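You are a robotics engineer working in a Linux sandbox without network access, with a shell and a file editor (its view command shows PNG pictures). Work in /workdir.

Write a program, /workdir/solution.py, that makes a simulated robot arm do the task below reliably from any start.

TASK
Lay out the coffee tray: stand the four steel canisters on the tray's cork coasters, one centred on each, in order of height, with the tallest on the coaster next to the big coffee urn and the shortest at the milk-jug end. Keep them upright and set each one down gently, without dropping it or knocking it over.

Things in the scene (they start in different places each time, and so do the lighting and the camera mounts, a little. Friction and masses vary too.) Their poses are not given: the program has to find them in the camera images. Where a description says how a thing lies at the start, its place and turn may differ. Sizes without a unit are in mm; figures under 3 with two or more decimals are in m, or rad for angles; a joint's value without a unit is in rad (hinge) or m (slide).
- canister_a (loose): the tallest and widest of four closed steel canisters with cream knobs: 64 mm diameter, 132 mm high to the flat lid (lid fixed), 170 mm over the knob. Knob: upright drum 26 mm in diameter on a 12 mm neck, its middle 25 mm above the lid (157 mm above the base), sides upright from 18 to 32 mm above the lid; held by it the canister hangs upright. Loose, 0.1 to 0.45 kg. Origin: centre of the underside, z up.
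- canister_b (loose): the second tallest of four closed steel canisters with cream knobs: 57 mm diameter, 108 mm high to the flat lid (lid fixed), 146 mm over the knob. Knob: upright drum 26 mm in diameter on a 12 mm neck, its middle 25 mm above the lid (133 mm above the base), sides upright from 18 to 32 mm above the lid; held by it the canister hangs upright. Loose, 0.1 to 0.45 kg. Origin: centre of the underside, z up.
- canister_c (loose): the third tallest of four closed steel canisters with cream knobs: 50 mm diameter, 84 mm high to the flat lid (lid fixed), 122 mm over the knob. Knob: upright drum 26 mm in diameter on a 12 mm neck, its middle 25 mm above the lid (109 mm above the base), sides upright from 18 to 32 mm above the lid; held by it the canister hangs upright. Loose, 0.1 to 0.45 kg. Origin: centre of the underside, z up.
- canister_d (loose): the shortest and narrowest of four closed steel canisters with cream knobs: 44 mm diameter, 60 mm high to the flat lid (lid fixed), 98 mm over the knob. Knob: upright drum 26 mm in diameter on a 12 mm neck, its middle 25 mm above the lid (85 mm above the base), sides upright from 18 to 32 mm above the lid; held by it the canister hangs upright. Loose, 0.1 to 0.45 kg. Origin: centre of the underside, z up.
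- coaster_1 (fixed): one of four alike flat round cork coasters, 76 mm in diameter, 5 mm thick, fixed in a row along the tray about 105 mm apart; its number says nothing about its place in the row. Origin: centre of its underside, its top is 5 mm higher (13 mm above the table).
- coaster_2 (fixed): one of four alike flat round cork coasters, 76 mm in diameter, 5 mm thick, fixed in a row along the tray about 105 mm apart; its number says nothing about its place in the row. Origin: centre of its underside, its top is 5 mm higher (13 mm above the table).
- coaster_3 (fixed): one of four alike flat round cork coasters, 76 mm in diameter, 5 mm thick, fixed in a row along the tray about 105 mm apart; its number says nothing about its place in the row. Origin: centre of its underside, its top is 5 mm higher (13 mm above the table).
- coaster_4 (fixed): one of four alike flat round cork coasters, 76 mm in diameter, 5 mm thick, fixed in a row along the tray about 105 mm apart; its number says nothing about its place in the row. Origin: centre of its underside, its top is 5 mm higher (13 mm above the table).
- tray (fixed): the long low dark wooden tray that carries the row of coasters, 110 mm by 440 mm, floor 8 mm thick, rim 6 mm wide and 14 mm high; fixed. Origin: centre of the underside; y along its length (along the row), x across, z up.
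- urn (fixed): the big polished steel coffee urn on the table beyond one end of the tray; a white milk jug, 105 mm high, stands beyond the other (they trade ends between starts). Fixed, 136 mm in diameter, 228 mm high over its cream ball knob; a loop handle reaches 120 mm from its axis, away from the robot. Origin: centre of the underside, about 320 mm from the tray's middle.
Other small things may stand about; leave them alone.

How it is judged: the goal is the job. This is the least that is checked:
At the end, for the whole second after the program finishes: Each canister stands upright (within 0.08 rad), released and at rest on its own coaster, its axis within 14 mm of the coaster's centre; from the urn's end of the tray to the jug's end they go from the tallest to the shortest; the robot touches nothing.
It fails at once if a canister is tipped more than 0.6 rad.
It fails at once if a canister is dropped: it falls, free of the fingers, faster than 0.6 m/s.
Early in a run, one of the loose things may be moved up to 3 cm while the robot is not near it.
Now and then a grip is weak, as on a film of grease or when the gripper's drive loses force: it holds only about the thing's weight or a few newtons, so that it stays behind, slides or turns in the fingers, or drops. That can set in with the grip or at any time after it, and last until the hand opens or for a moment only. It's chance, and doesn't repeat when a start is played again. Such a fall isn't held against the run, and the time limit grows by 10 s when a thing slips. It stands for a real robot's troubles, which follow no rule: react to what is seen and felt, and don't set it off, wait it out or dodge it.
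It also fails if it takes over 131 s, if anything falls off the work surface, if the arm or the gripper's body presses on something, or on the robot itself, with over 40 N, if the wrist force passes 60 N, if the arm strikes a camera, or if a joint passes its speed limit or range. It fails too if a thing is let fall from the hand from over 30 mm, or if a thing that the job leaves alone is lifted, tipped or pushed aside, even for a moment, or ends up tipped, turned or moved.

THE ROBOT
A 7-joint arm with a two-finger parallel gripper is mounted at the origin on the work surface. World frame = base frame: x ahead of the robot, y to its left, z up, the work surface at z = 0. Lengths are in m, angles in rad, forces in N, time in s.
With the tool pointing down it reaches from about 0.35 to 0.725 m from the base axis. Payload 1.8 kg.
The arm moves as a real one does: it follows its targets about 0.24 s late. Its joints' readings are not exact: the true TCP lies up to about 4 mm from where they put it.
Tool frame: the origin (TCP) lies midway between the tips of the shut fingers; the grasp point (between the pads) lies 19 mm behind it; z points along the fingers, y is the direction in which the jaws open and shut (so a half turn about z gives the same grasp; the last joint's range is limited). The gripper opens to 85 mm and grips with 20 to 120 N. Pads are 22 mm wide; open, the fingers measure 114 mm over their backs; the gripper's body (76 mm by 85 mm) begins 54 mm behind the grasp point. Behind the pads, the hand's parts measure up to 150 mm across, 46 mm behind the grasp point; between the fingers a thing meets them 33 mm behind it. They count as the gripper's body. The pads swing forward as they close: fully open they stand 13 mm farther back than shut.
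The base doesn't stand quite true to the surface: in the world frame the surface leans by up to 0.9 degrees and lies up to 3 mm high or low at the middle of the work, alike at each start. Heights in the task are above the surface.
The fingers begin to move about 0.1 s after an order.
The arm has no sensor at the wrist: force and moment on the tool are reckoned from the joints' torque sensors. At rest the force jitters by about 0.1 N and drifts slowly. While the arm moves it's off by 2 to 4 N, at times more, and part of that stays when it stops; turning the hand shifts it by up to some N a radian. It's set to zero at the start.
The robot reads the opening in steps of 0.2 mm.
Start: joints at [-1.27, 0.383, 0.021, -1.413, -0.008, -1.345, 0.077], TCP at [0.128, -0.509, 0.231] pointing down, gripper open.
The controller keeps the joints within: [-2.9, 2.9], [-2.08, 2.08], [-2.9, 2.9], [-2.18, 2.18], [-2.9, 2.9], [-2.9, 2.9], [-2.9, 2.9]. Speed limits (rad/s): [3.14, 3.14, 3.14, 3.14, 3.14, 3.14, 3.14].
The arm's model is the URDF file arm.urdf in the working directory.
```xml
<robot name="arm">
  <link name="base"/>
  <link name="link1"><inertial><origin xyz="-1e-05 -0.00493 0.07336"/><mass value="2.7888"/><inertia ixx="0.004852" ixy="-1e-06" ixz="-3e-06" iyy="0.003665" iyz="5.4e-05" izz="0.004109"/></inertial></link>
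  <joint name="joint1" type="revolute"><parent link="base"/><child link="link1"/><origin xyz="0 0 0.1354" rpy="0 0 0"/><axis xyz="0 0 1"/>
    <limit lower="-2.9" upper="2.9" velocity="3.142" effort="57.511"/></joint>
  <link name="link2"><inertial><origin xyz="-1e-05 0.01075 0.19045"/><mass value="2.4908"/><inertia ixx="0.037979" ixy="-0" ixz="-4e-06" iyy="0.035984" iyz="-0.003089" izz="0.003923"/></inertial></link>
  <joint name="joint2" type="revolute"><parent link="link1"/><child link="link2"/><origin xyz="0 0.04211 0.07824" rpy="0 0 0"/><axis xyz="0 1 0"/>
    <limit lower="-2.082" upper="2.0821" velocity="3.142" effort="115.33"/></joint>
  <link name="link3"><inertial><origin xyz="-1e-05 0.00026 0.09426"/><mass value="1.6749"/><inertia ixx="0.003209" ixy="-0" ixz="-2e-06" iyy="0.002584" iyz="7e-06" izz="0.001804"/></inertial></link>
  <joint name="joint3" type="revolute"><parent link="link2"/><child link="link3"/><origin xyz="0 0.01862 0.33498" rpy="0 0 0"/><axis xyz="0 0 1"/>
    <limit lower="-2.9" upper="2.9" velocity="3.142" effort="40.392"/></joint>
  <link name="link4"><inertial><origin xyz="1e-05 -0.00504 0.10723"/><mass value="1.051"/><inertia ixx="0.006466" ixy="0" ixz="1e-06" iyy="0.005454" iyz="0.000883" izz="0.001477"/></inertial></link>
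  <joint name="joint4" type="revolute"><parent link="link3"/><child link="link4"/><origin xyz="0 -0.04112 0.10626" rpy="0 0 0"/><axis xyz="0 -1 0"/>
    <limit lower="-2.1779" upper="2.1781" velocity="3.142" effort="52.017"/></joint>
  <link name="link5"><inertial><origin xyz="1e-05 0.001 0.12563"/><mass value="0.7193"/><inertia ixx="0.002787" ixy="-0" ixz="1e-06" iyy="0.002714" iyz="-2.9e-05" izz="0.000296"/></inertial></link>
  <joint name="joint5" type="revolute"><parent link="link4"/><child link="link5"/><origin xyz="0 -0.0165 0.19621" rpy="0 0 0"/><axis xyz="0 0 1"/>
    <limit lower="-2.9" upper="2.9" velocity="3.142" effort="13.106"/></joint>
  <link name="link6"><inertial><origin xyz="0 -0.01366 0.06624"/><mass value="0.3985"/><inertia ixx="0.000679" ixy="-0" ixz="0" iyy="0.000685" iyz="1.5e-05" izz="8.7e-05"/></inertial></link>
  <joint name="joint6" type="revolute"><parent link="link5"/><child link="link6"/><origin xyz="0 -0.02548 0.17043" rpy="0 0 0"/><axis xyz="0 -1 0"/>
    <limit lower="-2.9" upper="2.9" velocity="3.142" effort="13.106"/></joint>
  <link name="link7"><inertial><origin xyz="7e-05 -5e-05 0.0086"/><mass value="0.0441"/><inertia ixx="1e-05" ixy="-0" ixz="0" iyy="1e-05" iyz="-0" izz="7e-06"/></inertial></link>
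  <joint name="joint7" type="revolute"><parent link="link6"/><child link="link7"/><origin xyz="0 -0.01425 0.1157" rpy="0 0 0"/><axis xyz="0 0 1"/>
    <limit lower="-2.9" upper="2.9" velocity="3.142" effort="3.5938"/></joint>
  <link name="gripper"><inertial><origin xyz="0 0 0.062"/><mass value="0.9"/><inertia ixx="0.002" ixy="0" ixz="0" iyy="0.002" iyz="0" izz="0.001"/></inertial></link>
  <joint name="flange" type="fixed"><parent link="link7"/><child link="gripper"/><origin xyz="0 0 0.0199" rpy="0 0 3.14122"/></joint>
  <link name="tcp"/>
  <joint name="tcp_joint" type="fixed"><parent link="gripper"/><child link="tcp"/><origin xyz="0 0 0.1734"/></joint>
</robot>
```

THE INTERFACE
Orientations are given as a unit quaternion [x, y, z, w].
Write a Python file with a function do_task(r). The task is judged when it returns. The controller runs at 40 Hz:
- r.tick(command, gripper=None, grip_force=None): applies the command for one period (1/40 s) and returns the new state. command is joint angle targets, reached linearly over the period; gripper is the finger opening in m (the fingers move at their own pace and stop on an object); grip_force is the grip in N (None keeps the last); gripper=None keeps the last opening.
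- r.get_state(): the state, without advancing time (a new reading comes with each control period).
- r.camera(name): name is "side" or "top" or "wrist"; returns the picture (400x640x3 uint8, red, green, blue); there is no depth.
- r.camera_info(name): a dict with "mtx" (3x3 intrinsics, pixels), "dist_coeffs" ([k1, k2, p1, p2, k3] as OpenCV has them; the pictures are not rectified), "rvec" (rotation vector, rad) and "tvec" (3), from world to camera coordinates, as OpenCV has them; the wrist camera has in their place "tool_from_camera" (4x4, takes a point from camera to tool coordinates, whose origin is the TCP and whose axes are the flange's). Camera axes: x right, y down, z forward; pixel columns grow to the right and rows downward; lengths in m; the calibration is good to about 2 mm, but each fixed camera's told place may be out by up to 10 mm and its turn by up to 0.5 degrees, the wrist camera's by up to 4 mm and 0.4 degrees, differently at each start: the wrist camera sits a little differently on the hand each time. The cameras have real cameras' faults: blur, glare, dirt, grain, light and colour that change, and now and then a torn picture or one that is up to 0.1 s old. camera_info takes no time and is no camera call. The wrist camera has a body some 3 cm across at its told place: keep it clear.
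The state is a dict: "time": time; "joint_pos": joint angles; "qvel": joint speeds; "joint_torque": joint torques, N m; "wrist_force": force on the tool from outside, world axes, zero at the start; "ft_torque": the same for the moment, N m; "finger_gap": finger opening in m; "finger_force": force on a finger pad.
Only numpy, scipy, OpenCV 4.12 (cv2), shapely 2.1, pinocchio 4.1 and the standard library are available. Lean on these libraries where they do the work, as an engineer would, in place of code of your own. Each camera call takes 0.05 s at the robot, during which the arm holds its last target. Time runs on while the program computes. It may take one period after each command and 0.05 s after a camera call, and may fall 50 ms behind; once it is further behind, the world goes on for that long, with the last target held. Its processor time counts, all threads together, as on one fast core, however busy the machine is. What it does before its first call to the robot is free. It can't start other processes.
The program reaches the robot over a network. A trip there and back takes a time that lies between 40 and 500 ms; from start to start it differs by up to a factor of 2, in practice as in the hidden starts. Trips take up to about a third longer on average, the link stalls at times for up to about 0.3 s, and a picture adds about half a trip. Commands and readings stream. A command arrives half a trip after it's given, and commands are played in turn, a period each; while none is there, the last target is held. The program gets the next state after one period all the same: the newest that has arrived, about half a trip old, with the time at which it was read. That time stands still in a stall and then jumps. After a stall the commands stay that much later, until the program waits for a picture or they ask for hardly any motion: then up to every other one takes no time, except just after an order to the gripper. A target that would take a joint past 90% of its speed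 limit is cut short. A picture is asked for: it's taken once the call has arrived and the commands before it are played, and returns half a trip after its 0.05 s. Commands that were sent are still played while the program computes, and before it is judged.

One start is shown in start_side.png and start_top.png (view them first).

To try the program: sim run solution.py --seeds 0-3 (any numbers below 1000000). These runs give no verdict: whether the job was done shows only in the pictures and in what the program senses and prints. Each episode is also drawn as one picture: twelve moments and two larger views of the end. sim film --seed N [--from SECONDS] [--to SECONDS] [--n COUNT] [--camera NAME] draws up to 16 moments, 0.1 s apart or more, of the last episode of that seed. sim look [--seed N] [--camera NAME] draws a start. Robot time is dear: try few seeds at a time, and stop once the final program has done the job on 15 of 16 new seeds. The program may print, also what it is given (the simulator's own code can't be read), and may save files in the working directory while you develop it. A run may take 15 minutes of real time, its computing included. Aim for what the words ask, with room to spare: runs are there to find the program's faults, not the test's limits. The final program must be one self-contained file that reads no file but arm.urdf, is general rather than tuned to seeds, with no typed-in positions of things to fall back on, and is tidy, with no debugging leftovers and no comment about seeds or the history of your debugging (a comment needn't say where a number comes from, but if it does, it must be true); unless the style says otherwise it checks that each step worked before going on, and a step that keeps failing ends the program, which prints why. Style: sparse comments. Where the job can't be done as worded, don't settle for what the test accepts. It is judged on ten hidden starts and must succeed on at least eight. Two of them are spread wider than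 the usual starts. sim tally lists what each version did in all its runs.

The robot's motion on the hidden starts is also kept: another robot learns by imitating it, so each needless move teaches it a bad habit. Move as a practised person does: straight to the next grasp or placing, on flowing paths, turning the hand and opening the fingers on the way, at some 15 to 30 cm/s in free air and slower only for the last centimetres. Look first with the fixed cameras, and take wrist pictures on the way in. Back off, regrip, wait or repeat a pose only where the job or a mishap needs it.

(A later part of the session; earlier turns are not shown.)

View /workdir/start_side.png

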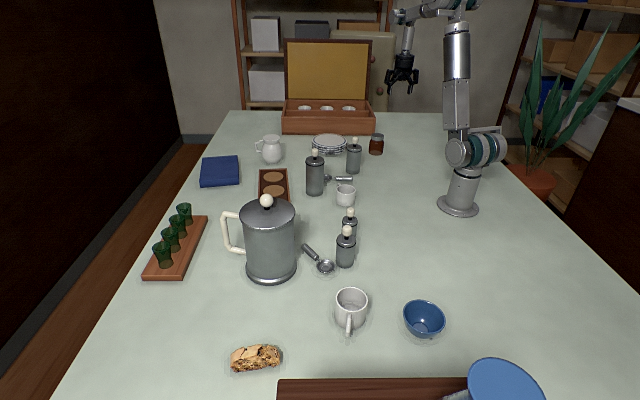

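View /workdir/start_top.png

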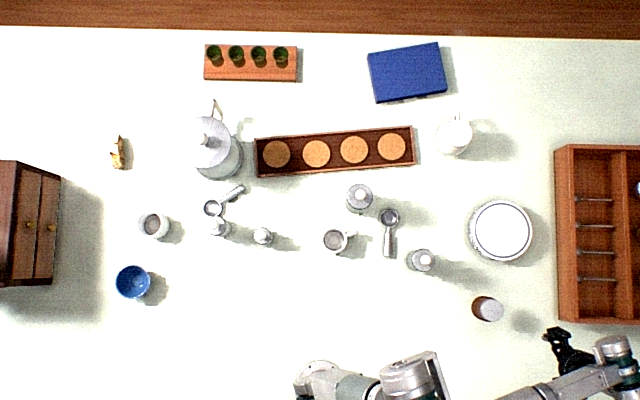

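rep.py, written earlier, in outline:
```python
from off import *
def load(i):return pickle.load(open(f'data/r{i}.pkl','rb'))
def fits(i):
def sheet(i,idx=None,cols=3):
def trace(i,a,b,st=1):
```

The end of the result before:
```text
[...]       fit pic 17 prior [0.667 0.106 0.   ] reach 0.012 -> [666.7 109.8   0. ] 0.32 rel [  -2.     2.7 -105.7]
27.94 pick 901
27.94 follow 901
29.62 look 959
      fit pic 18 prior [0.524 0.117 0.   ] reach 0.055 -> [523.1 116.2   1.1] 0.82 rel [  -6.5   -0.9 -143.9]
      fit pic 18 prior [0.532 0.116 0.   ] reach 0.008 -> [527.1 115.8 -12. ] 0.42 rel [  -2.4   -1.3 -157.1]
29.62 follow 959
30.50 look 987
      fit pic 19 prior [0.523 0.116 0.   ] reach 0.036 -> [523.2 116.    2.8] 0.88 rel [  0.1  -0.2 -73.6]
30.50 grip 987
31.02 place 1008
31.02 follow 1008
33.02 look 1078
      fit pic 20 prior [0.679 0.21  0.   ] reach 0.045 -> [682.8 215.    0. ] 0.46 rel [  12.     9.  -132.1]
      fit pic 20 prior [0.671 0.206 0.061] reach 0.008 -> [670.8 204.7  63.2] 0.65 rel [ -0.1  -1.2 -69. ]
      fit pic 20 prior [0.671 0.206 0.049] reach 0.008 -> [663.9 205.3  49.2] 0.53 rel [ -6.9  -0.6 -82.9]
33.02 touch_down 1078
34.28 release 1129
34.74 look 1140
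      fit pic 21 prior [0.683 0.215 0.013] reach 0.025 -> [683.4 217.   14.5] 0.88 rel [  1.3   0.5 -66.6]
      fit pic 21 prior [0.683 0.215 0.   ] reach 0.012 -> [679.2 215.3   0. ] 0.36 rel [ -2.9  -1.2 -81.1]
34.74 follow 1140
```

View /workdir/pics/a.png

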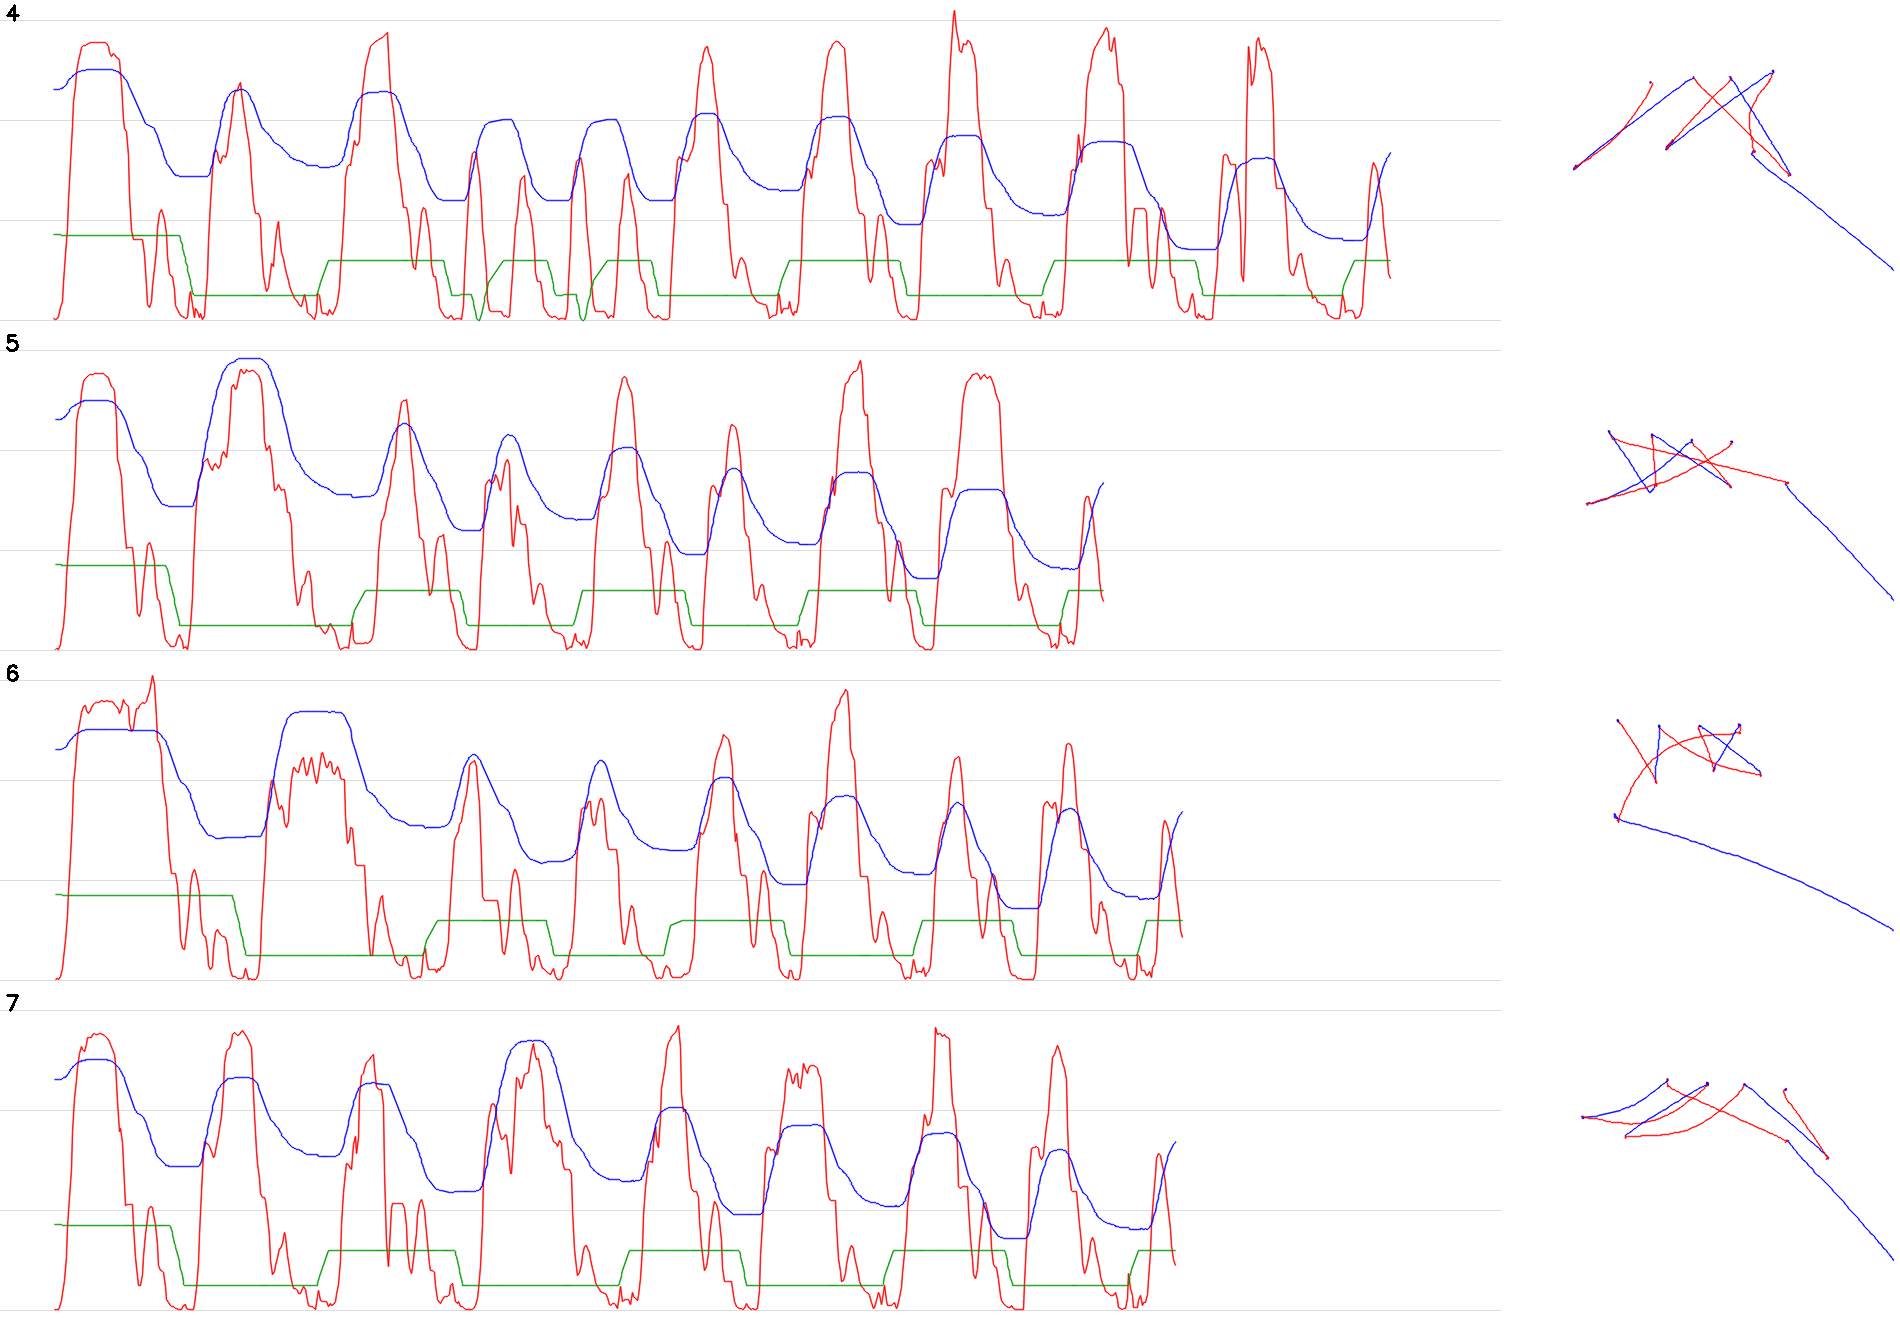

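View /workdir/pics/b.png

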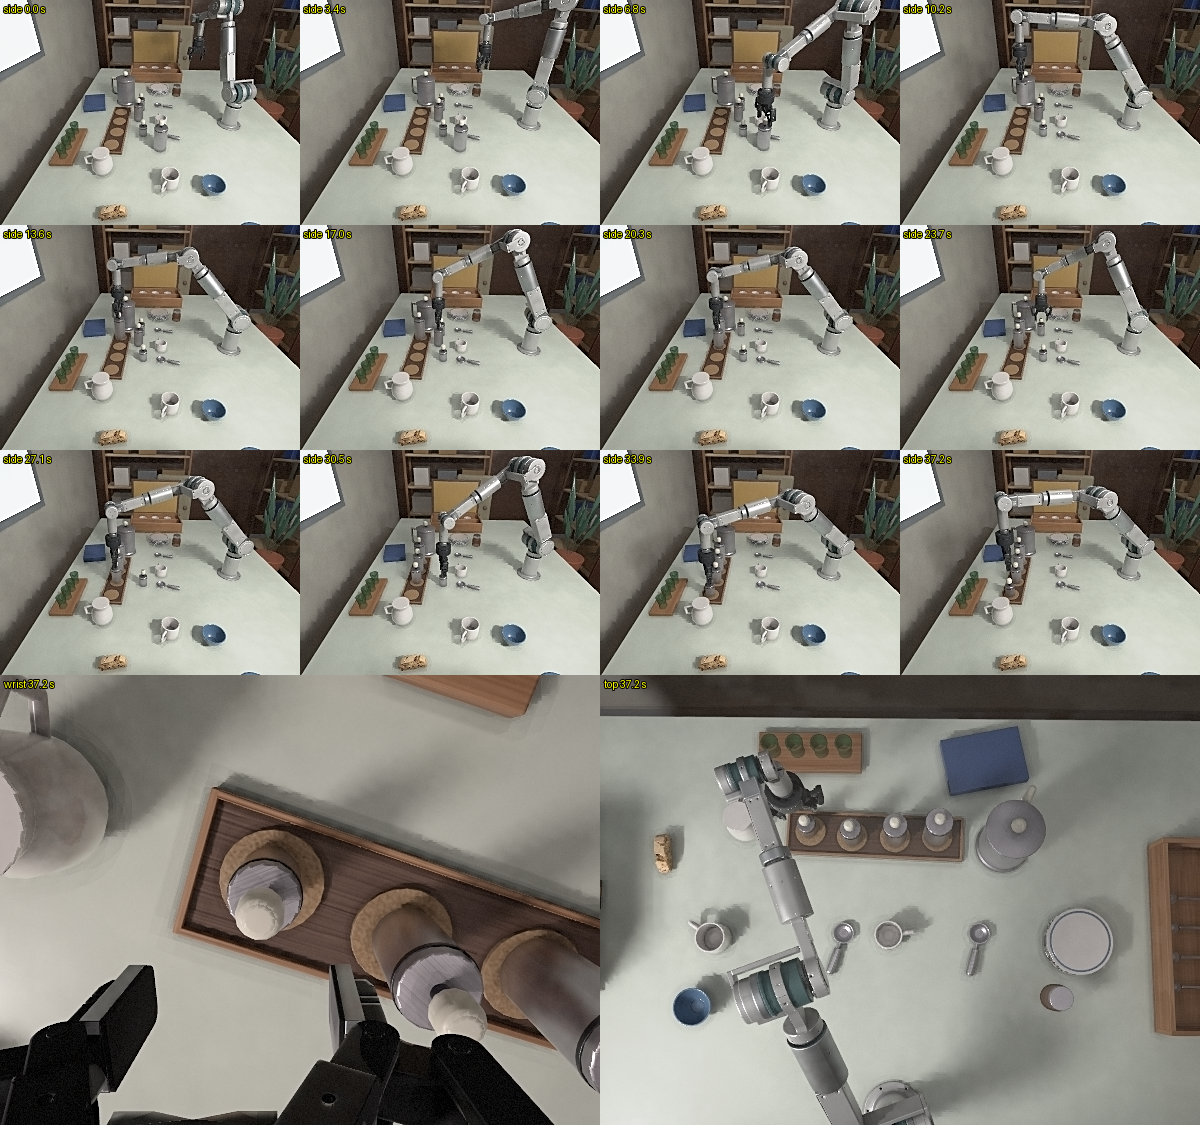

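```bash
cd /workdir; python -c "
from rep import *
trace(6,336,412,3);print()
d=load(4);ev=d['ev']
for k,e in enumerate(ev):
  if e[0]=='recover':trace(4,e[1]-28,e[1],3);print()
e=[e for e in ev if e[0]=='touch_down'][0];trace(4,e[1],e[1]+80,3)
ims=[]
for i,ks in((6,(7,8,18)),(4,(6,7,8))):
  P=load(i)['pics'];ims.append(np.hstack([P[k][1] for k in ks]))
cv2.imwrite('pics/a.png',np.vstack(ims)[:,:,::-1]);fits(4)
" | head -110
```

View /workdir/pics/a.png

```text
336 11.10 [ 649.5 -105.6  182.9] [ 649.4 -104.4  192.3] [-5.6 -1.6 -3.4] 24.6 40.7 None
339 11.18 [ 653.2 -105.3  179.2] [ 649.3 -104.6  188.6] [-5.1 -1.4 -2.7] 24.6 40.7 None
342 11.25 [ 658.4 -104.9  176.2] [ 649.4 -104.9  186.6] [-4.4 -1.2 -2.3] 24.6 40.7 None
345 11.32 [ 663.6 -104.4  173.5] [ 649.6 -105.3  184.9] [-5.  -1.2 -1.3] 24.6 40.7 None
348 11.40 [ 668.7 -104.   170.5] [ 650.3 -105.6  181.3] [-4.9 -1.6 -1.9] 24.6 40.7 None
351 11.47 [ 671.9 -103.8  167.2] [ 652.4 -105.3  177. ] [-5.9 -0.6 -2.4] 24.6 40.7 None
354 11.54 [ 672.3 -103.7  163.2] [ 657.1 -105.4  174.9] [-5.  -0.6 -2.7] 24.6 40.7 None
357 11.62 [ 672.3 -103.7  160.6] [ 663.8 -106.4  172.6] [-4.9 -1.6 -3.3] 24.6 40.7 None
360 11.70 [ 672.3 -103.7  159.3] [ 667.6 -105.6  169.7] [-4.5 -1.8 -2. ] 24.6 40.7 None
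363 11.78 [ 672.3 -103.7  158.1] [ 669.3 -104.1  166.3] [-4. -1. -2.] 24.6 40.7 None
366 11.85 [ 672.3 -103.7  157. ] [ 670.3 -103.5  163.6] [-4.3 -1.1 -2.3] 24.6 40.7 None
369 11.93 [ 672.3 -103.7  155.9] [ 671.4 -102.8  161.6] [-4.6 -1.4 -2.5] 24.6 40.7 None
372 12.00 [ 672.3 -103.7  154.8] [ 672.4 -102.1  160.5] [-5.3 -0.9 -2.6] 24.6 40.7 None
375 12.07 [ 672.3 -103.7  153.6] [ 673.3 -101.9  159.8] [-5.5 -1.2 -2.4] 24.6 40.7 None
378 12.15 [ 672.3 -103.7  152.5] [ 674.3 -101.5  159.2] [-5.6 -1.3 -2.8] 24.6 40.7 None
381 12.22 [ 672.3 -103.7  151.4] [ 674.5 -101.4  158.1] [-5.4 -1.5 -2.4] 24.6 40.7 None
384 12.22 [ 672.3 -103.7  150.3] [ 674.5 -101.4  158.1] [-5.4 -1.5 -2.4] 24.6 40.7 None
387 12.22 [ 672.3 -103.7  149.1] [ 674.5 -101.4  158.1] [-5.4 -1.5 -2.4] 24.6 40.7 None
390 12.44 [ 672.3 -103.7  148. ] [ 673.  -101.4  154.3] [-5.  -1.2  1.4] 24.6 41.0 None
393 12.53 [ 672.3 -103.7  154.2] [ 673.1 -101.5  154.2] [-4.8 -0.6  4.4] 24.6 41.2 0.06
396 12.59 [ 672.3 -103.7  154.2] [ 673.1 -101.6  154.1] [-4.6 -0.2  7.2] 24.6 41.4 0.06
399 12.68 [ 672.3 -103.7  154.2] [ 673.3 -101.7  154.1] [-4.8  0.4 10.5] 24.6 41.8 0.06
402 12.75 [ 672.3 -103.7  154.2] [ 673.6 -101.7  154. ] [-5.2  0.6 12.7] 24.6 41.9 0.06
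405 12.82 [ 672.3 -103.7  154.2] [ 673.6 -101.7  154. ] [-5.3  0.7 13. ] 24.6 42.0 0.06
408 12.90 [ 672.3 -103.7  154.2] [ 672.8 -103.8  152. ] [-4.5  0.   0.4] 35.5 0.0 0.06
411 13.28 [ 672.3 -103.7  156. ] [ 670.6 -106.2  152.4] [-3.9 -1.6  0. ] 60.0 0.0 0.06

424 13.67 [456.3  86.7 119. ] [456.4  86.8 119.2] [4.6 2.  3.1] 26.8 0.6 0.0
427 13.74 [456.3  86.7 119.9] [456.6  86.5 119.3] [5.3 1.2 3.5] 24.6 40.4 None
430 13.82 [456.3  86.7 122.7] [456.5  86.5 119.3] [4.7 1.3 3.8] 24.6 40.4 None
433 13.89 [456.3  86.7 129.8] [456.5  86.3 119.2] [5.1 1.4 2.4] 24.6 40.4 None
436 13.97 [456.3  86.7 140.9] [456.5  86.4 119.1] [5.2 1.3 0.8] 25.6 8.5 None
439 14.04 [456.5  86.6 155.8] [456.5  86.4 119.2] [5.4 1.4 1.4] 25.7 6.6 None
442 14.11 [457.9  85.2 170.7] [454.3  86.2 120.9] [ 5.3  1.2 -1.1] 25.7 6.3 None
445 14.19 [461.2  82.1 183.4] [453.7  86.  129. ] [ 5.   1.2 -1.9] 25.7 5.0 None
448 14.27 [465.9  77.6 193.3] [454.7  86.1 140. ] [ 5.   1.7 -2.1] 25.7 2.3 None
451 14.34 [472.9  70.9 200.9] [455.8  86.6 152.3] [ 4.1  1.2 -1.3] 18.3 0.0 None

526 16.82 [455.1  87.  119. ] [455.2  86.7 119.2] [ 3.1 -0.6  2.3] 25.6 6.2 0.0
529 16.91 [455.1  87.  119.9] [455.4  86.6 119.3] [ 3.  -0.7  2.2] 24.6 40.4 None
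532 16.97 [455.1  87.  122.7] [455.4  86.6 119.3] [ 2.9 -0.7  2.4] 24.6 40.5 None
535 17.05 [455.1  87.  129.6] [455.4  86.4 119.3] [ 3.3 -0.6  1.5] 24.6 40.4 None
538 17.13 [455.1  87.  140.5] [455.3  86.5 119.2] [ 3.  -0.7 -0. ] 25.6 7.7 None
541 17.20 [455.3  86.8 155.2] [455.4  86.5 119.2] [ 3.2 -0.7  0.2] 25.7 6.6 None
544 17.27 [456.6  85.6 169.8] [452.9  86.3 121.3] [ 3.5 -0.4 -2.4] 25.7 6.2 None
547 17.36 [459.6  82.7 182.5] [452.6  86.2 129.9] [ 3.5  0.8 -2.1] 25.7 4.8 None
550 17.43 [464.4  78.2 192.6] [453.7  86.3 140.7] [ 4.9  0.3 -1.6] 25.6 2.6 None
553 17.51 [471.2  71.7 200.4] [454.6  86.8 152.5] [ 6.   0.8 -1.1] 17.7 0.0 None

219 7.92 [ 625.9 -183.9  182.9] [ 625.9 -181.   193.7] [ 4.9  1.3 -4.1] 24.2 40.0 None
222 8.01 [ 629.9 -184.9  179.8] [ 626.7 -181.   189.8] [ 4.9  1.5 -4.1] 24.2 40.0 None
225 8.08 [ 635.1 -186.3  177.3] [ 626.8 -180.9  187.5] [ 4.6  1.3 -4.1] 24.2 39.5 None
228 8.15 [ 640.5 -187.8  175.2] [ 627.5 -180.5  185.7] [ 4.7  1.6 -3.7] 24.2 40.0 None
231 8.23 [ 645.8 -189.3  173. ] [ 627.8 -181.4  181.6] [ 4.9  2.2 -4. ] 24.2 40.0 None
234 8.31 [ 651.1 -190.7  170.6] [ 629.  -182.3  178. ] [ 2.3  2.8 -3.3] 24.2 39.4 None
237 8.38 [ 655.  -191.8  168. ] [ 633.9 -185.1  176.2] [ 3.5  2.  -4.2] 24.2 40.1 None
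240 8.46 [ 656.1 -192.   164.6] [ 640.7 -187.9  174.6] [ 2.7  1.6 -4.4] 24.2 40.0 None
243 8.53 [ 656.1 -192.   161.2] [ 645.8 -189.6  172.6] [ 3.9  1.4 -4.5] 24.2 40.0 None
246 8.60 [ 656.1 -192.   159.6] [ 649.  -191.3  170.3] [ 3.5  0.6 -4.2] 24.2 39.4 None
249 8.67 [ 656.1 -192.   158.5] [ 651.5 -192.6  167.8] [ 4.4 -0.4 -4.1] 24.2 40.1 None
252 8.76 [ 656.1 -192.   157.4] [ 653.  -193.6  164.4] [ 3.8 -0.5 -4.2] 24.2 40.0 None
255 8.82 [ 656.1 -192.   156.3] [ 653.5 -194.3  162.3] [ 3.3 -1.3 -4. ] 24.2 40.1 None
258 8.91 [ 656.1 -192.   155.1] [ 654.8 -194.3  160.7] [ 4.  -1.4 -3.1] 24.2 40.0 None
261 8.98 [ 656.1 -192.   154. ] [ 655.9 -193.6  159.8] [ 3.5 -1.6 -3.6] 24.2 40.1 None
264 9.06 [ 656.1 -192.   152.9] [ 656.9 -193.1  159.2] [ 3.3 -1.6 -3.6] 24.2 39.4 None
267 9.13 [ 656.1 -192.   151.8] [ 657.8 -193.   158.6] [ 3.8 -1.3 -2.9] 24.2 40.1 None
270 9.21 [ 656.1 -192.   150.6] [ 657.5 -192.8  157.2] [ 3.6 -1.  -2.4] 24.2 40.1 None
273 9.28 [ 656.1 -192.   149.5] [ 657.  -192.3  155.3] [ 3.5 -1.5 -3.2] 24.2 39.4 None
276 9.35 [ 656.1 -192.   148.4] [ 657.1 -192.6  154.9] [ 3.4 -1.2  1.2] 24.2 40.4 None
279 9.43 [ 656.1 -192.   154.9] [ 657.3 -193.1  154.8] [ 3.5 -0.9  5.1] 24.2 40.7 0.06
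282 9.50 [ 656.1 -192.   154.9] [ 657.3 -193.3  154.7] [ 3.8 -0.9  8.9] 24.2 40.9 0.06
285 9.58 [ 656.1 -192.   154.9] [ 657.3 -193.2  154.7] [ 4.  -1.3 10. ] 24.2 41.0 0.06
288 9.65 [ 656.1 -192.   154.9] [ 656.8 -192.8  153.3] [ 4.6 -2.   1.1] 30.1 0.0 0.06
291 9.97 [ 656.1 -192.   155.8] [ 655.2 -190.1  152.9] [ 5.1 -1.2  0. ] 60.0 0.0 0.06
294 10.04 [ 656.1 -192.   158.6] [ 655.1 -191.   153.4] [ 4.1 -1.4  0.3] 60.0 0.0 0.06
297 10.12 [ 656.1 -192.   165.5] [ 655.4 -190.5  153.4] [ 4.4 -1.  -0.4] 60.0 0.0 0.06
1.63 pick 0
1.63 follow 0
4.41 look 95
      fit pic 4 prior [ 0.436 -0.136  0.   ] reach 0.055 -> [ 445.5 -141.7    6.8] 1.21 rel [  12.7   -2.  -208.5]
4.41 follow 95
5.28 look 123
      fit pic 5 prior [ 0.445 -0.142  0.   ] reach 0.036 -> [ 448.7 -138.7   -2.9] 1.05 rel [   3.2    2.5 -151.8]
5.28 grip 123
      fit pic 5 prior [ 0.368 -0.232  0.   ] reach 0.045 -> [ 381.4 -236.8   -2.9] 1.17 rel [ -64.1  -95.5 -151.9]
5.92 place 149
5.92 follow 149
7.92 look 219
      fit pic 6 prior [ 0.64  -0.188  0.   ] reach 0.045 -> [ 656.1 -192.     0. ] 0.58 rel [  36.2  -12.5 -203.3]
      fit pic 6 prior [ 0.62 -0.18  0.06] reach 0.008 -> [ 616.  -174.2   60.6] 0.32 rel [  -3.9    5.4 -142.7]
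      fit pic 6 prior [ 0.62  -0.18   0.048] reach 0.008 -> [ 612.2 -177.6   45.8] 0.27 rel [  -7.7    1.9 -157.5]
7.92 touch_down 219
9.43 release 279
9.97 look 291
      fit pic 7 prior [ 0.656 -0.192  0.013] reach 0.025 -> [ 647.4 -190.5    9. ] 0.80 rel [  -8.7    0.8 -144. ]
      fit pic 7 prior [ 0.656 -0.192  0.   ] reach 0.012 -> [ 654.2 -190.9    0. ] 0.38 rel [  -1.9    0.4 -153. ]
9.97 pick 291
9.97 follow 291
12.39 look 380
      fit pic 8 prior [0.448 0.088 0.   ] reach 0.055 -> [456.3  86.7  -8.5] 1.28 rel [   5.3   -0.8 -202.3]
12.39 follow 380
13.26 look 408
      fit pic 9 prior [0.456 0.087 0.   ] reach 0.036 -> [455.7  85.6  -4.3] 0.92 rel [  -0.2   -1.4 -128.9]
13.26 grip 408
13.74 place 427
13.74 follow 427
14.35 recover 452
14.35 release 452
15.25 scan 470
15.25 look 470
Exception ignored on flushing sys.stdout:
BrokenPipeError: [Errno 32] Broken pipe
```

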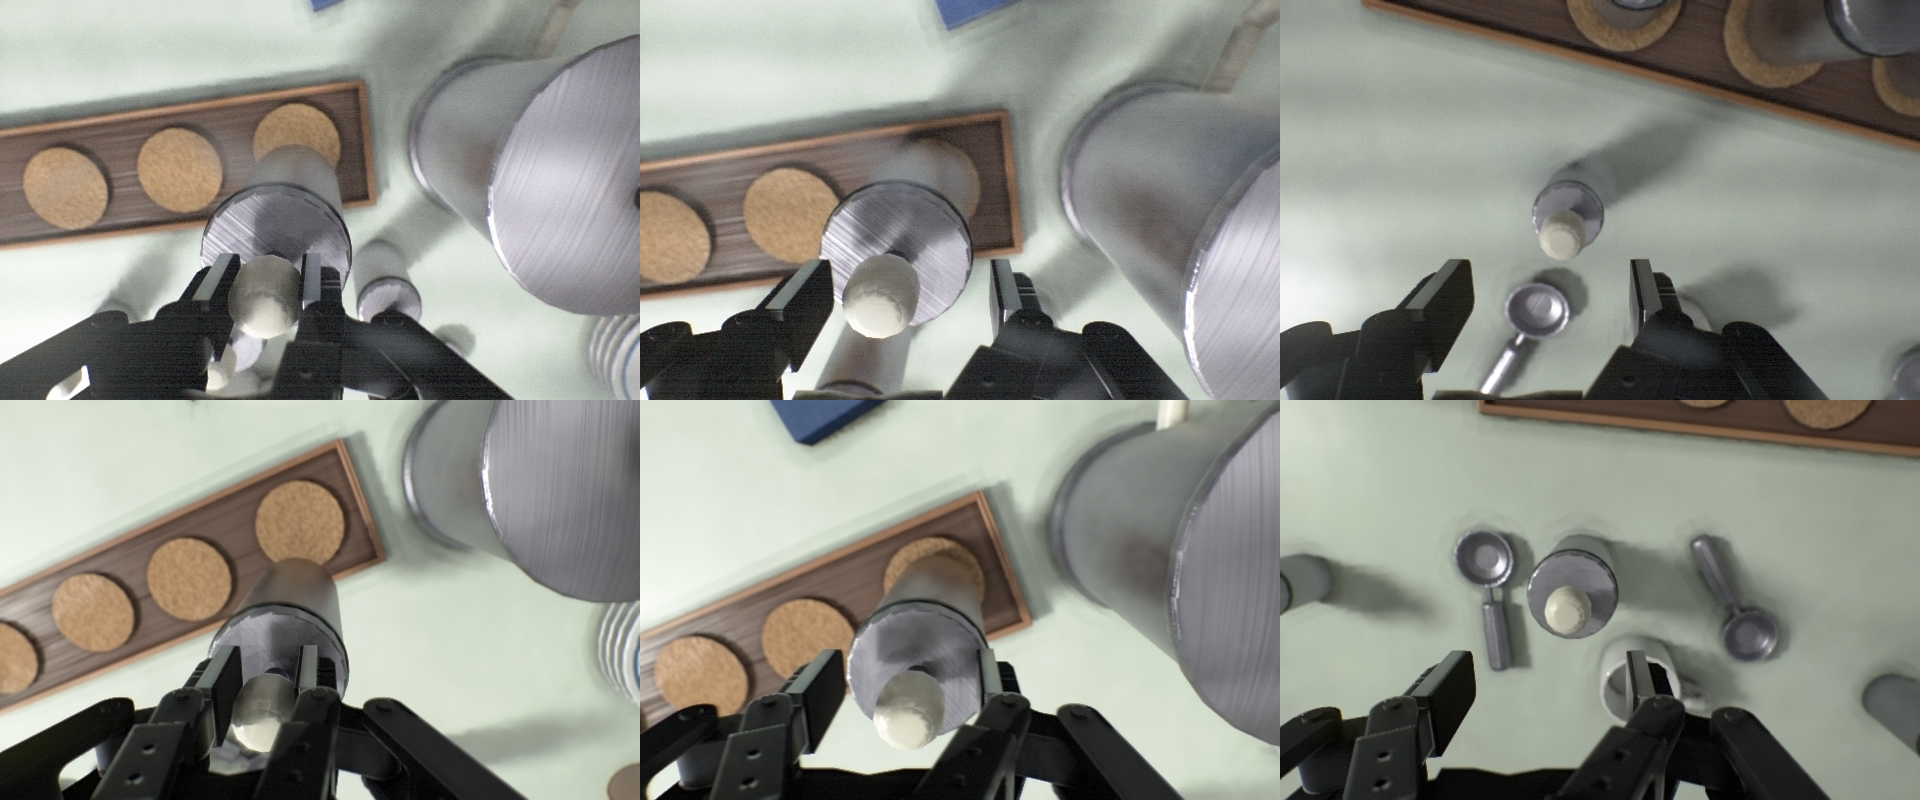

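```bash
cd /workdir; python -c "
from rep import *
trace(4,116,215,3);sheet(4,(4,5,6),3)"; sim film --seed 4 --from 4 --to 7 --n 16 --camera wrist
```

```text
116 4.94 [ 445.5 -141.7  144.4] [ 442.7 -139.2  167.4] [3.6 0.3 1.2] 84.9 0.0 None
119 5.02 [ 445.5 -141.7  143. ] [ 444.7 -140.2  160.1] [4.1 0.7 0.3] 84.9 0.0 None
122 5.09 [ 445.5 -141.7  143. ] [ 445.3 -140.9  154.2] [3.4 1.2 0.5] 84.9 0.0 None
125 5.33 [ 445.5 -141.7  143. ] [ 445.6 -141.6  144.9] [4.  0.4 1.1] 84.9 0.0 0.0
128 5.42 [ 445.5 -141.7  143. ] [ 445.6 -141.8  144. ] [3.9 0.8 1.1] 84.9 0.0 0.0
131 5.48 [ 445.5 -141.7  143. ] [ 445.6 -141.9  143.7] [4.  0.8 1.2] 79.5 0.0 0.0
134 5.57 [ 445.5 -141.7  143. ] [ 445.5 -141.8  143.4] [3.9 0.8 1.1] 68.2 0.0 0.0
137 5.63 [ 445.5 -141.7  143. ] [ 445.5 -141.9  143.2] [3.9 0.7 1.1] 58.6 0.0 0.0
140 5.72 [ 445.5 -141.7  143. ] [ 445.5 -141.8  143.1] [3.9 0.8 1.1] 46.0 0.0 0.0
143 5.78 [ 445.5 -141.7  143. ] [ 444.6 -144.   143.5] [3.5 0.1 1.1] 35.6 0.6 0.0
146 5.85 [ 445.5 -141.7  143. ] [ 443.9 -145.1  143.2] [4.1 1.1 0.7] 25.1 14.5 0.0
149 5.92 [ 445.5 -141.7  143.9] [ 444.  -145.1  143.2] [3.6 0.2 0.8] 24.2 39.4 None
152 6.01 [ 445.5 -141.7  146.6] [ 444.3 -144.1  143.3] [ 3.6 -0.2  1.9] 24.2 39.4 None
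155 6.09 [ 445.5 -141.7  153.5] [ 444.1 -144.5  143.2] [4.1 0.  1. ] 24.2 39.4 None
158 6.16 [ 445.5 -141.7  164.4] [ 444.2 -144.6  143.2] [ 4.1 -0.3  0.7] 24.2 39.4 None
161 6.22 [ 445.7 -141.7  179. ] [ 444.  -144.5  143.2] [ 4.8 -0.5  0.8] 24.2 39.4 None
164 6.31 [ 447.5 -141.3  193.9] [ 441.7 -142.7  144.1] [ 4.  -1.6 -5.5] 24.2 39.5 None
167 6.38 [ 451.6 -140.6  206.6] [ 440.2 -140.1  150.2] [ 3.1 -1.5 -5.2] 24.2 39.9 None
170 6.46 [ 457.8 -139.5  216.4] [ 441.5 -140.5  161. ] [ 3.  -0.5 -5.2] 24.2 40.0 None
173 6.53 [ 466.9 -137.8  224.2] [ 445.1 -140.4  173.2] [ 4.2 -0.5 -5. ] 24.2 39.9 None
176 6.61 [ 478.5 -135.7  229. ] [ 447.5 -140.3  185.7] [ 3.1 -0.7 -3.6] 24.2 39.9 None
179 6.69 [ 492.  -133.3  230.9] [ 450.9 -139.9  198.3] [ 3.9 -1.5 -4.7] 24.2 39.4 None
182 6.75 [ 509.1 -131.   231. ] [ 454.6 -139.1  207.1] [ 3.7 -0.7 -3.4] 24.2 39.5 None
185 6.84 [ 526.5 -131.2  231. ] [ 464.7 -138.8  218.2] [ 3.8 -0.9 -3. ] 24.2 39.4 None
188 6.92 [ 544. -134.  231.] [ 475.9 -136.1  223.7] [ 3.5 -1.2 -3.2] 24.2 40.0 None
191 6.98 [ 560.6 -139.6  231. ] [ 487.5 -133.4  226.5] [ 3.4 -1.4 -4.4] 24.2 40.0 None
194 7.07 [ 576.1 -147.7  231. ] [ 504.5 -131.5  228.6] [ 2.5 -0.8 -3.3] 24.2 39.4 None
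197 7.14 [ 589.9 -157.4  230.8] [ 521.4 -130.1  229.7] [ 3.6 -0.2 -3.4] 24.2 40.0 None
200 7.22 [ 601.9 -166.2  229.1] [ 538.7 -130.5  229.9] [ 4.   0.9 -3.9] 24.2 39.4 None
203 7.29 [ 611.7 -173.5  224.9] [ 555.5 -136.4  230.3] [ 4.9  0.9 -3.3] 24.2 39.5 None
206 7.37 [ 619.  -178.9  218.5] [ 571.2 -143.4  230.4] [ 4.7  1.1 -3.6] 24.2 39.9 None
209 7.43 [ 623.5 -182.2  209.9] [ 583.6 -149.3  229.5] [ 3.2  1.  -3.9] 24.2 40.0 None
212 7.52 [ 625.5 -183.7  199.7] [ 597.1 -157.5  226.7] [ 2.1  0.9 -4.5] 24.2 40.0 None
picture: /workdir/pics/part_0_4.png
```

View /workdir/pics/part_0_4.png

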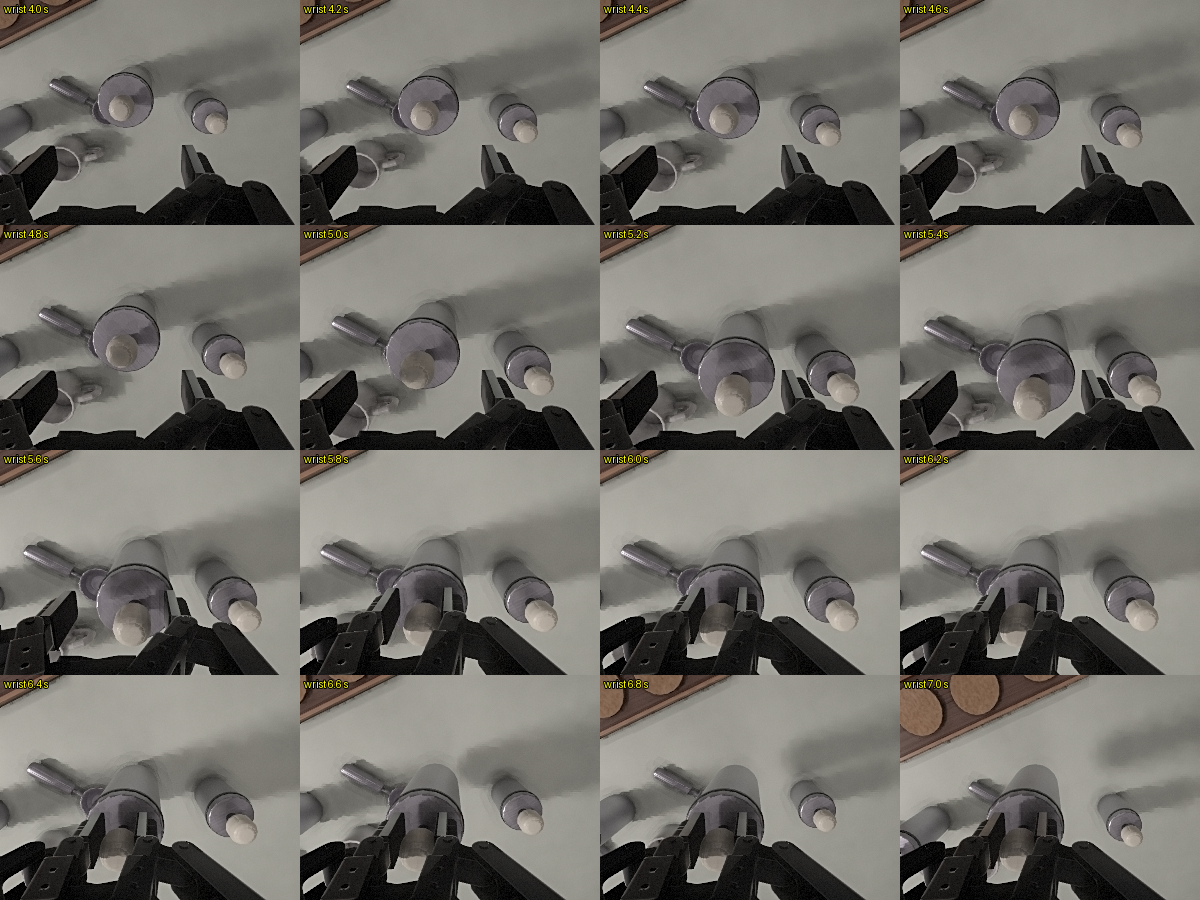

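```bash
cd /workdir; cat > t10.py <<'E'
from rep import *
rng=np.random.default_rng(0)
for noise in(0,7):
 print('noise',noise)
 for i in range(8,12):
  d=pickle.load(open(f'data/e{i}.pkl','rb'));o=[]
  for (t,k),im,s0,s1,g in d['pics']:
    if t not in('high','tray'):continue
    im=np.uint8(np.clip(im+rng.normal(0,noise+1e-9,im.shape),0,255))
    view=WristView(im,d['wrist_info'],arm.tool(s1['joint_pos']))
    for name,size in SIZES.items():
        visible = view.sees(GRID + size.height * UP, 15) & (RADIUS < 0.78)
        knobs = score_map(lambda p: view.match(knob_outline(p, size, view.eye, 10, True), view.warm), visible)
        scores = score_map(lambda p: view.canister_score(p, size), ndimage.maximum_filter(knobs, 3) > 0.12)
        for xy,sc in peaks(scores,3,.03):
            if sc<.3:continue
            p,s=view.fit_canister(size,np.r_[xy,0],.008)
            if s<.55:continue
            kn,li=view.knob_and_lid(np.float32([p]),size);cr=(kn[0]-kn[2]-li[0]+li[2])[0]
            sight = (view.eye - p - size.height * UP) / (view.eye[2] - p[2] - size.height)
            rv=max(view.fit_canister(r,np.r_[p[:2]+(r.height-size.height)*sight[:2],0],.008)[1] for r in SIZES.values() if 0<abs(r.height-size.height)<.03)
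            if rv<s:o.append((name,'(%d %d) %.2f c%.2f'%(p[0]*1000,p[1]*1000,s,cr)))
  for n in SIZES:print(i,n,*[x[1]+' |' for x in o if x[0]==n])
E
OMP_NUM_THREADS=1 python t10.py
cat > t11.py <<'E'
from rep import *
for i in map(int,sys.argv[1:]):
  d=load(i);ev=d['ev'];n=0
  for k,e in enumerate(ev):
    if e[0]=='touch_down':
      size=list(SIZES.values())[min(n,3)];n+=1
      p=d['pics'][e[2]-1];v=WristView(p[1],d['wrist_info'],arm.tool(p[3]['joint_pos']));hang=size.height+.011
      R=arm.tool(p[3]['joint_pos'])[:3,:3];o=[]
      for zp in(.012,.002):
        h,s=v.fit_canister(size,v.tcp-hang*UP,.014,zp);o+=[((h-v.tcp)@R*1000-[0,0,hang*1000]).round(1),round(s,2)]
      rel=[x for x in ev[k:] if x[0]=='release'][0];f=[x for x in ev[k:] if x[0]=='fit'][:2]
      T=arm.tool(d['log'][rel[1]+3][2]['joint_pos']);g=[x for x in ev[:k] if x[0]=='fit' and x[4]==.036][-1]
      print(i,n,*o,'after',((f[0][5]-T[:3,3])@T[:3,:3]*1000-[0,0,hang*1000]).round(1),round(f[0][6],2),'z contact',round((T[2,3]-hang-.013)*1000,1),'dev',((T[:3,3]-arm.tool(d['log'][rel[1]][0])[:3,3])[:2]*1000).round(1),'coaster re-meas',((f[1][5]-f[1][3])[:2]*1000).round(1),round(f[1][6],2),'err',((f[0][5]-f[1][5])[:2]*1000).round(1))
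E
python t11.py 4 5 6 7
```

```text
noise 0
8 a (522 55) 1.17 c0.15 | (522 54) 1.10 c0.16 | (522 55) 1.18 c0.17 |
8 b (344 -293) 1.20 c0.17 | (343 -295) 1.04 c0.16 | (343 -294) 0.81 c0.03 | (660 -107) 0.61 c-0.02 |
8 c (443 -19) 1.20 c0.16 | (446 -19) 1.02 c0.15 | (444 -18) 1.02 c0.16 | (444 -20) 0.98 c0.12 |
8 d (415 -215) 0.71 c-0.06 | (490 197) 0.93 c0.07 | (432 -162) 0.72 c-0.01 | (501 198) 0.85 c0.01 | (488 82) 0.58 c0.03 | (501 67) 0.77 c0.07 | (500 196) 0.78 c0.01 | (373 364) 1.02 c0.16 | (482 248) 0.66 c0.08 |
9 a (532 -23) 1.17 c0.14 | (531 -23) 1.07 c0.14 | (532 -21) 1.18 c0.14 | (438 33) 0.55 c0.02 |
9 b (443 -213) 1.13 c0.12 | (447 -211) 0.99 c0.14 | (653 114) 0.72 c-0.02 | (684 -137) 0.81 c0.00 | (447 -211) 0.92 c0.15 |
9 c (480 119) 0.92 c0.12 | (477 122) 0.71 c0.15 | (479 125) 1.03 c0.14 | (447 -37) 0.72 c-0.01 | (480 128) 0.99 c0.13 | (437 -22) 0.63 c-0.07 |
9 d (511 36) 0.59 c0.02 | (506 -14) 0.72 c0.07 | (357 279) 0.97 c0.10 | (359 282) 0.99 c0.13 | (426 162) 0.60 c0.02 |
10 a (468 -101) 1.00 c0.13 | (470 -103) 1.10 c0.17 | (469 -103) 0.98 c0.17 | (470 -103) 1.15 c0.15 |
10 b (374 37) 0.64 c-0.01 | (610 -24) 0.60 c0.08 | (604 -180) 0.78 c0.00 | (631 77) 0.82 c0.04 | (399 205) 1.11 c0.16 | (618 36) 0.88 c0.02 | (399 206) 1.28 c0.17 |
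10 c (490 175) 0.59 c0.11 | (491 179) 1.27 c0.17 | (489 181) 1.35 c0.17 | (485 30) 0.73 c0.00 |
10 d (364 -220) 1.16 c0.16 | (388 -153) 0.75 c-0.08 | (415 66) 0.70 c-0.08 | (353 -209) 0.98 c0.16 | (447 -86) 0.76 c0.07 | (408 -128) 0.56 c-0.00 | (343 -216) 0.83 c0.15 | (350 -211) 0.84 c0.01 | (404 -103) 0.63 c0.10 | (350 -213) 1.02 c0.13 |
11 a (386 252) 1.09 c0.12 | (387 253) 1.18 c0.12 |
11 b (429 -195) 1.09 c0.13 | (564 -157) 0.59 c0.09 | (430 -194) 1.18 c0.13 | (432 -194) 0.97 c0.12 | (573 -216) 0.75 c-0.01 | (606 26) 0.64 c-0.02 |
11 c (493 71) 0.72 c0.01 |
11 d (351 -220) 0.63 c-0.00 | (425 -58) 0.74 c0.11 | (428 -55) 1.04 c0.12 | (347 -201) 0.60 c-0.01 | (429 -56) 0.94 c0.12 | (430 -53) 1.08 c0.12 | (379 270) 0.75 c0.05 | (343 -172) 0.67 c0.08 | (431 -54) 1.05 c0.10 | (378 249) 0.72 c0.11 | (343 -177) 0.73 c0.06 |
noise 7
8 a (522 55) 0.70 c0.17 | (522 54) 0.76 c0.15 | (522 55) 0.79 c0.16 |
8 b (344 -293) 0.70 c0.16 | (345 -292) 0.72 c0.17 | (346 -291) 0.60 c0.02 |
8 c (443 -19) 0.78 c0.16 | (444 -19) 0.70 c0.15 | (444 -18) 0.63 c0.17 | (444 -20) 0.64 c0.10 |
8 d (490 196) 0.65 c0.07 | (501 198) 0.64 c0.04 | (373 364) 0.63 c0.16 |
9 a (531 -23) 0.81 c0.16 | (531 -23) 0.73 c0.14 | (532 -21) 0.83 c0.15 |
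9 b (443 -213) 0.64 c0.13 | (447 -211) 0.60 c0.13 | (684 -137) 0.68 c-0.00 | (662 114) 0.67 c-0.01 |
9 c (480 119) 0.57 c0.13 | (479 125) 0.69 c0.14 | (480 127) 0.60 c0.11 |
9 d (356 280) 0.63 c0.08 | (358 282) 0.57 c0.13 |
10 a (468 -102) 0.62 c0.15 | (469 -103) 0.80 c0.16 | (469 -103) 0.73 c0.16 | (471 -101) 0.78 c0.14 |
10 b (631 77) 0.70 c0.04 | (399 205) 0.79 c0.17 | (399 206) 0.86 c0.20 |
10 c (491 179) 0.90 c0.18 | (489 180) 1.00 c0.15 |
10 d (364 -220) 0.72 c0.13 | (353 -208) 0.56 c0.14 | (343 -215) 0.57 c0.15 | (351 -209) 0.56 c0.01 | (351 -207) 0.65 c0.11 |
11 a (386 252) 0.75 c0.15 | (387 253) 0.82 c0.13 |
11 b (429 -195) 0.68 c0.14 | (430 -195) 0.67 c0.14 | (431 -195) 0.62 c0.12 |
11 c (420 -200) 0.63 c0.11 |
11 d (428 -55) 0.59 c0.11 | (429 -56) 0.58 c0.15 | (430 -53) 0.69 c0.12 | (430 -53) 0.65 c0.10 |
4 1 [-9.9  0.2  1.3] 0.72 [-9.3  0.5 -0.1] 0.7 after [-11.2  -0.2   2.6] 0.8 z contact -1.3 dev [ 1.2 -1.2] coaster re-meas [-1.9  1.1] 0.38 err [-6.8  0.4]
4 2 [0.1 0.7 2.1] 0.81 [0.3 0.8 1.4] 0.8 after [-1.8  1.8  3.4] 0.85 z contact -1.1 dev [0.7 0.4] coaster re-meas [-2.1 -1.5] 0.38 err [0.9 0.4]
4 3 [-1.9  0.6  2. ] 0.79 [-1.9  0.5  1.8] 0.79 after [-2.6  0.6  3.3] 0.95 z contact -1.3 dev [ 0.4 -0.1] coaster re-meas [-1.   0.9] 0.38 err [ 0.6 -1.2]
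4 4 [-0.2  0.2  2.2] 0.83 [-0.1  0.3  1.8] 0.83 after [-1.4 -1.6  2.4] 1.1 z contact -2.3 dev [0.5 0.9] coaster re-meas [-2.5 -0.9] 0.42 err [1.7 3.2]
5 1 [-0.4  1.1  1.3] 0.77 [-0.1  1.2  0.7] 0.76 after [-0.9 -0.6  0.6] 0.96 z contact -0.7 dev [0.5 0.2] coaster re-meas [-2.1  2.4] 0.37 err [ 1.3 -1.1]
5 2 [-0.8  1.   1.8] 0.72 [ 0.1  1.3 -0.3] 0.7 after [-1.  -0.4  2.8] 0.82 z contact -0.5 dev [0.3 0.5] coaster re-meas [-2.2  0.6] 0.39 err [1.9 0.9]
5 3 [0.4 1.4 1.2] 0.72 [0.6 1.3 0.9] 0.73 after [-0.6  1.5  1.2] 0.93 z contact -0.4 dev [0.3 0.3] coaster re-meas [-1.6 -2.7] 0.43 err [1.  2.5]
5 4 [-1.1  1.1  1.4] 0.7 [-1.   1.1  1.3] 0.7 after [-1.8  1.8  1.6] 1.01 z contact -1.5 dev [0.7 0.7] coaster re-meas [-2.4 -1.6] 0.41 err [1.9 1.1]
6 1 [-0.9  2.5 -2.6] 0.49 [-1.4  2.5 -1.8] 0.48 after [ 0.4 -1.3 -4.7] 0.72 z contact -1.9 dev [0.9 2.1] coaster re-meas [-0.7  0. ] 0.19 err [5.1 3.3]
6 2 [-1.3  1.  -1.6] 0.59 [-3.   0.2 -0.1] 0.49 after [-0.8  0.4 -2.7] 0.65 z contact -1.1 dev [0.8 0.3] coaster re-meas [-3.7  2.6] 0.28 err [ 4.  -1.6]
6 3 [-2.2  1.3 -3. ] 0.64 [-2.7  1.2 -2. ] 0.63 after [-3.2  0.4 -2.6] 0.64 z contact -0.5 dev [0.4 0.2] coaster re-meas [-0.4  3.4] 0.32 err [-0.1 -2.6]
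6 4 [-0.6  1.3 -2.1] 0.65 [-1.2  1.2 -0.4] 0.63 after [-1.2 -0.4 -2.1] 0.88 z contact -0.7 dev [1.4 0.8] coaster re-meas [-3.6  0.4] 0.36 err [4.2 1.7]
7 1 [ 0.6 -0.9 -1.7] 0.71 [ 0.1 -1.  -0.6] 0.71 after [-0.4 -0.9 -1. ] 0.97 z contact -0.8 dev [ 1.4 -0.1] coaster re-meas [-1.9  2.2] 0.28 err [ 2.6 -2.4]
7 2 [-0.7 -0.7 -2.3] 0.77 [-0.9 -0.8 -1.9] 0.77 after [-2.1 -0.4 -1.7] 0.91 z contact -1.2 dev [0.6 0.2] coaster re-meas [-1.2 -0.6] 0.35 err [-0.1 -0.1]
7 3 [ 0.2 -0.4 -1.9] 0.81 [ 0.  -0.5 -1.5] 0.81 after [-0.6 -0.7 -2.9] 0.86 z contact -2.4 dev [ 0.4 -0.2] coaster re-meas [-2.1 -3.2] 0.35 err [1.8 2.8]
7 4 [-1.2 -0.9 -1.3] 0.75 [-1.4 -1.  -1. ] 0.75 after [-0.4  0.5 -1.6] 1.05 z contact -1.1 dev [ 1.  -2.7] coaster re-meas [-0.6  0.9] 0.42 err [ 1.8 -5.2]
```

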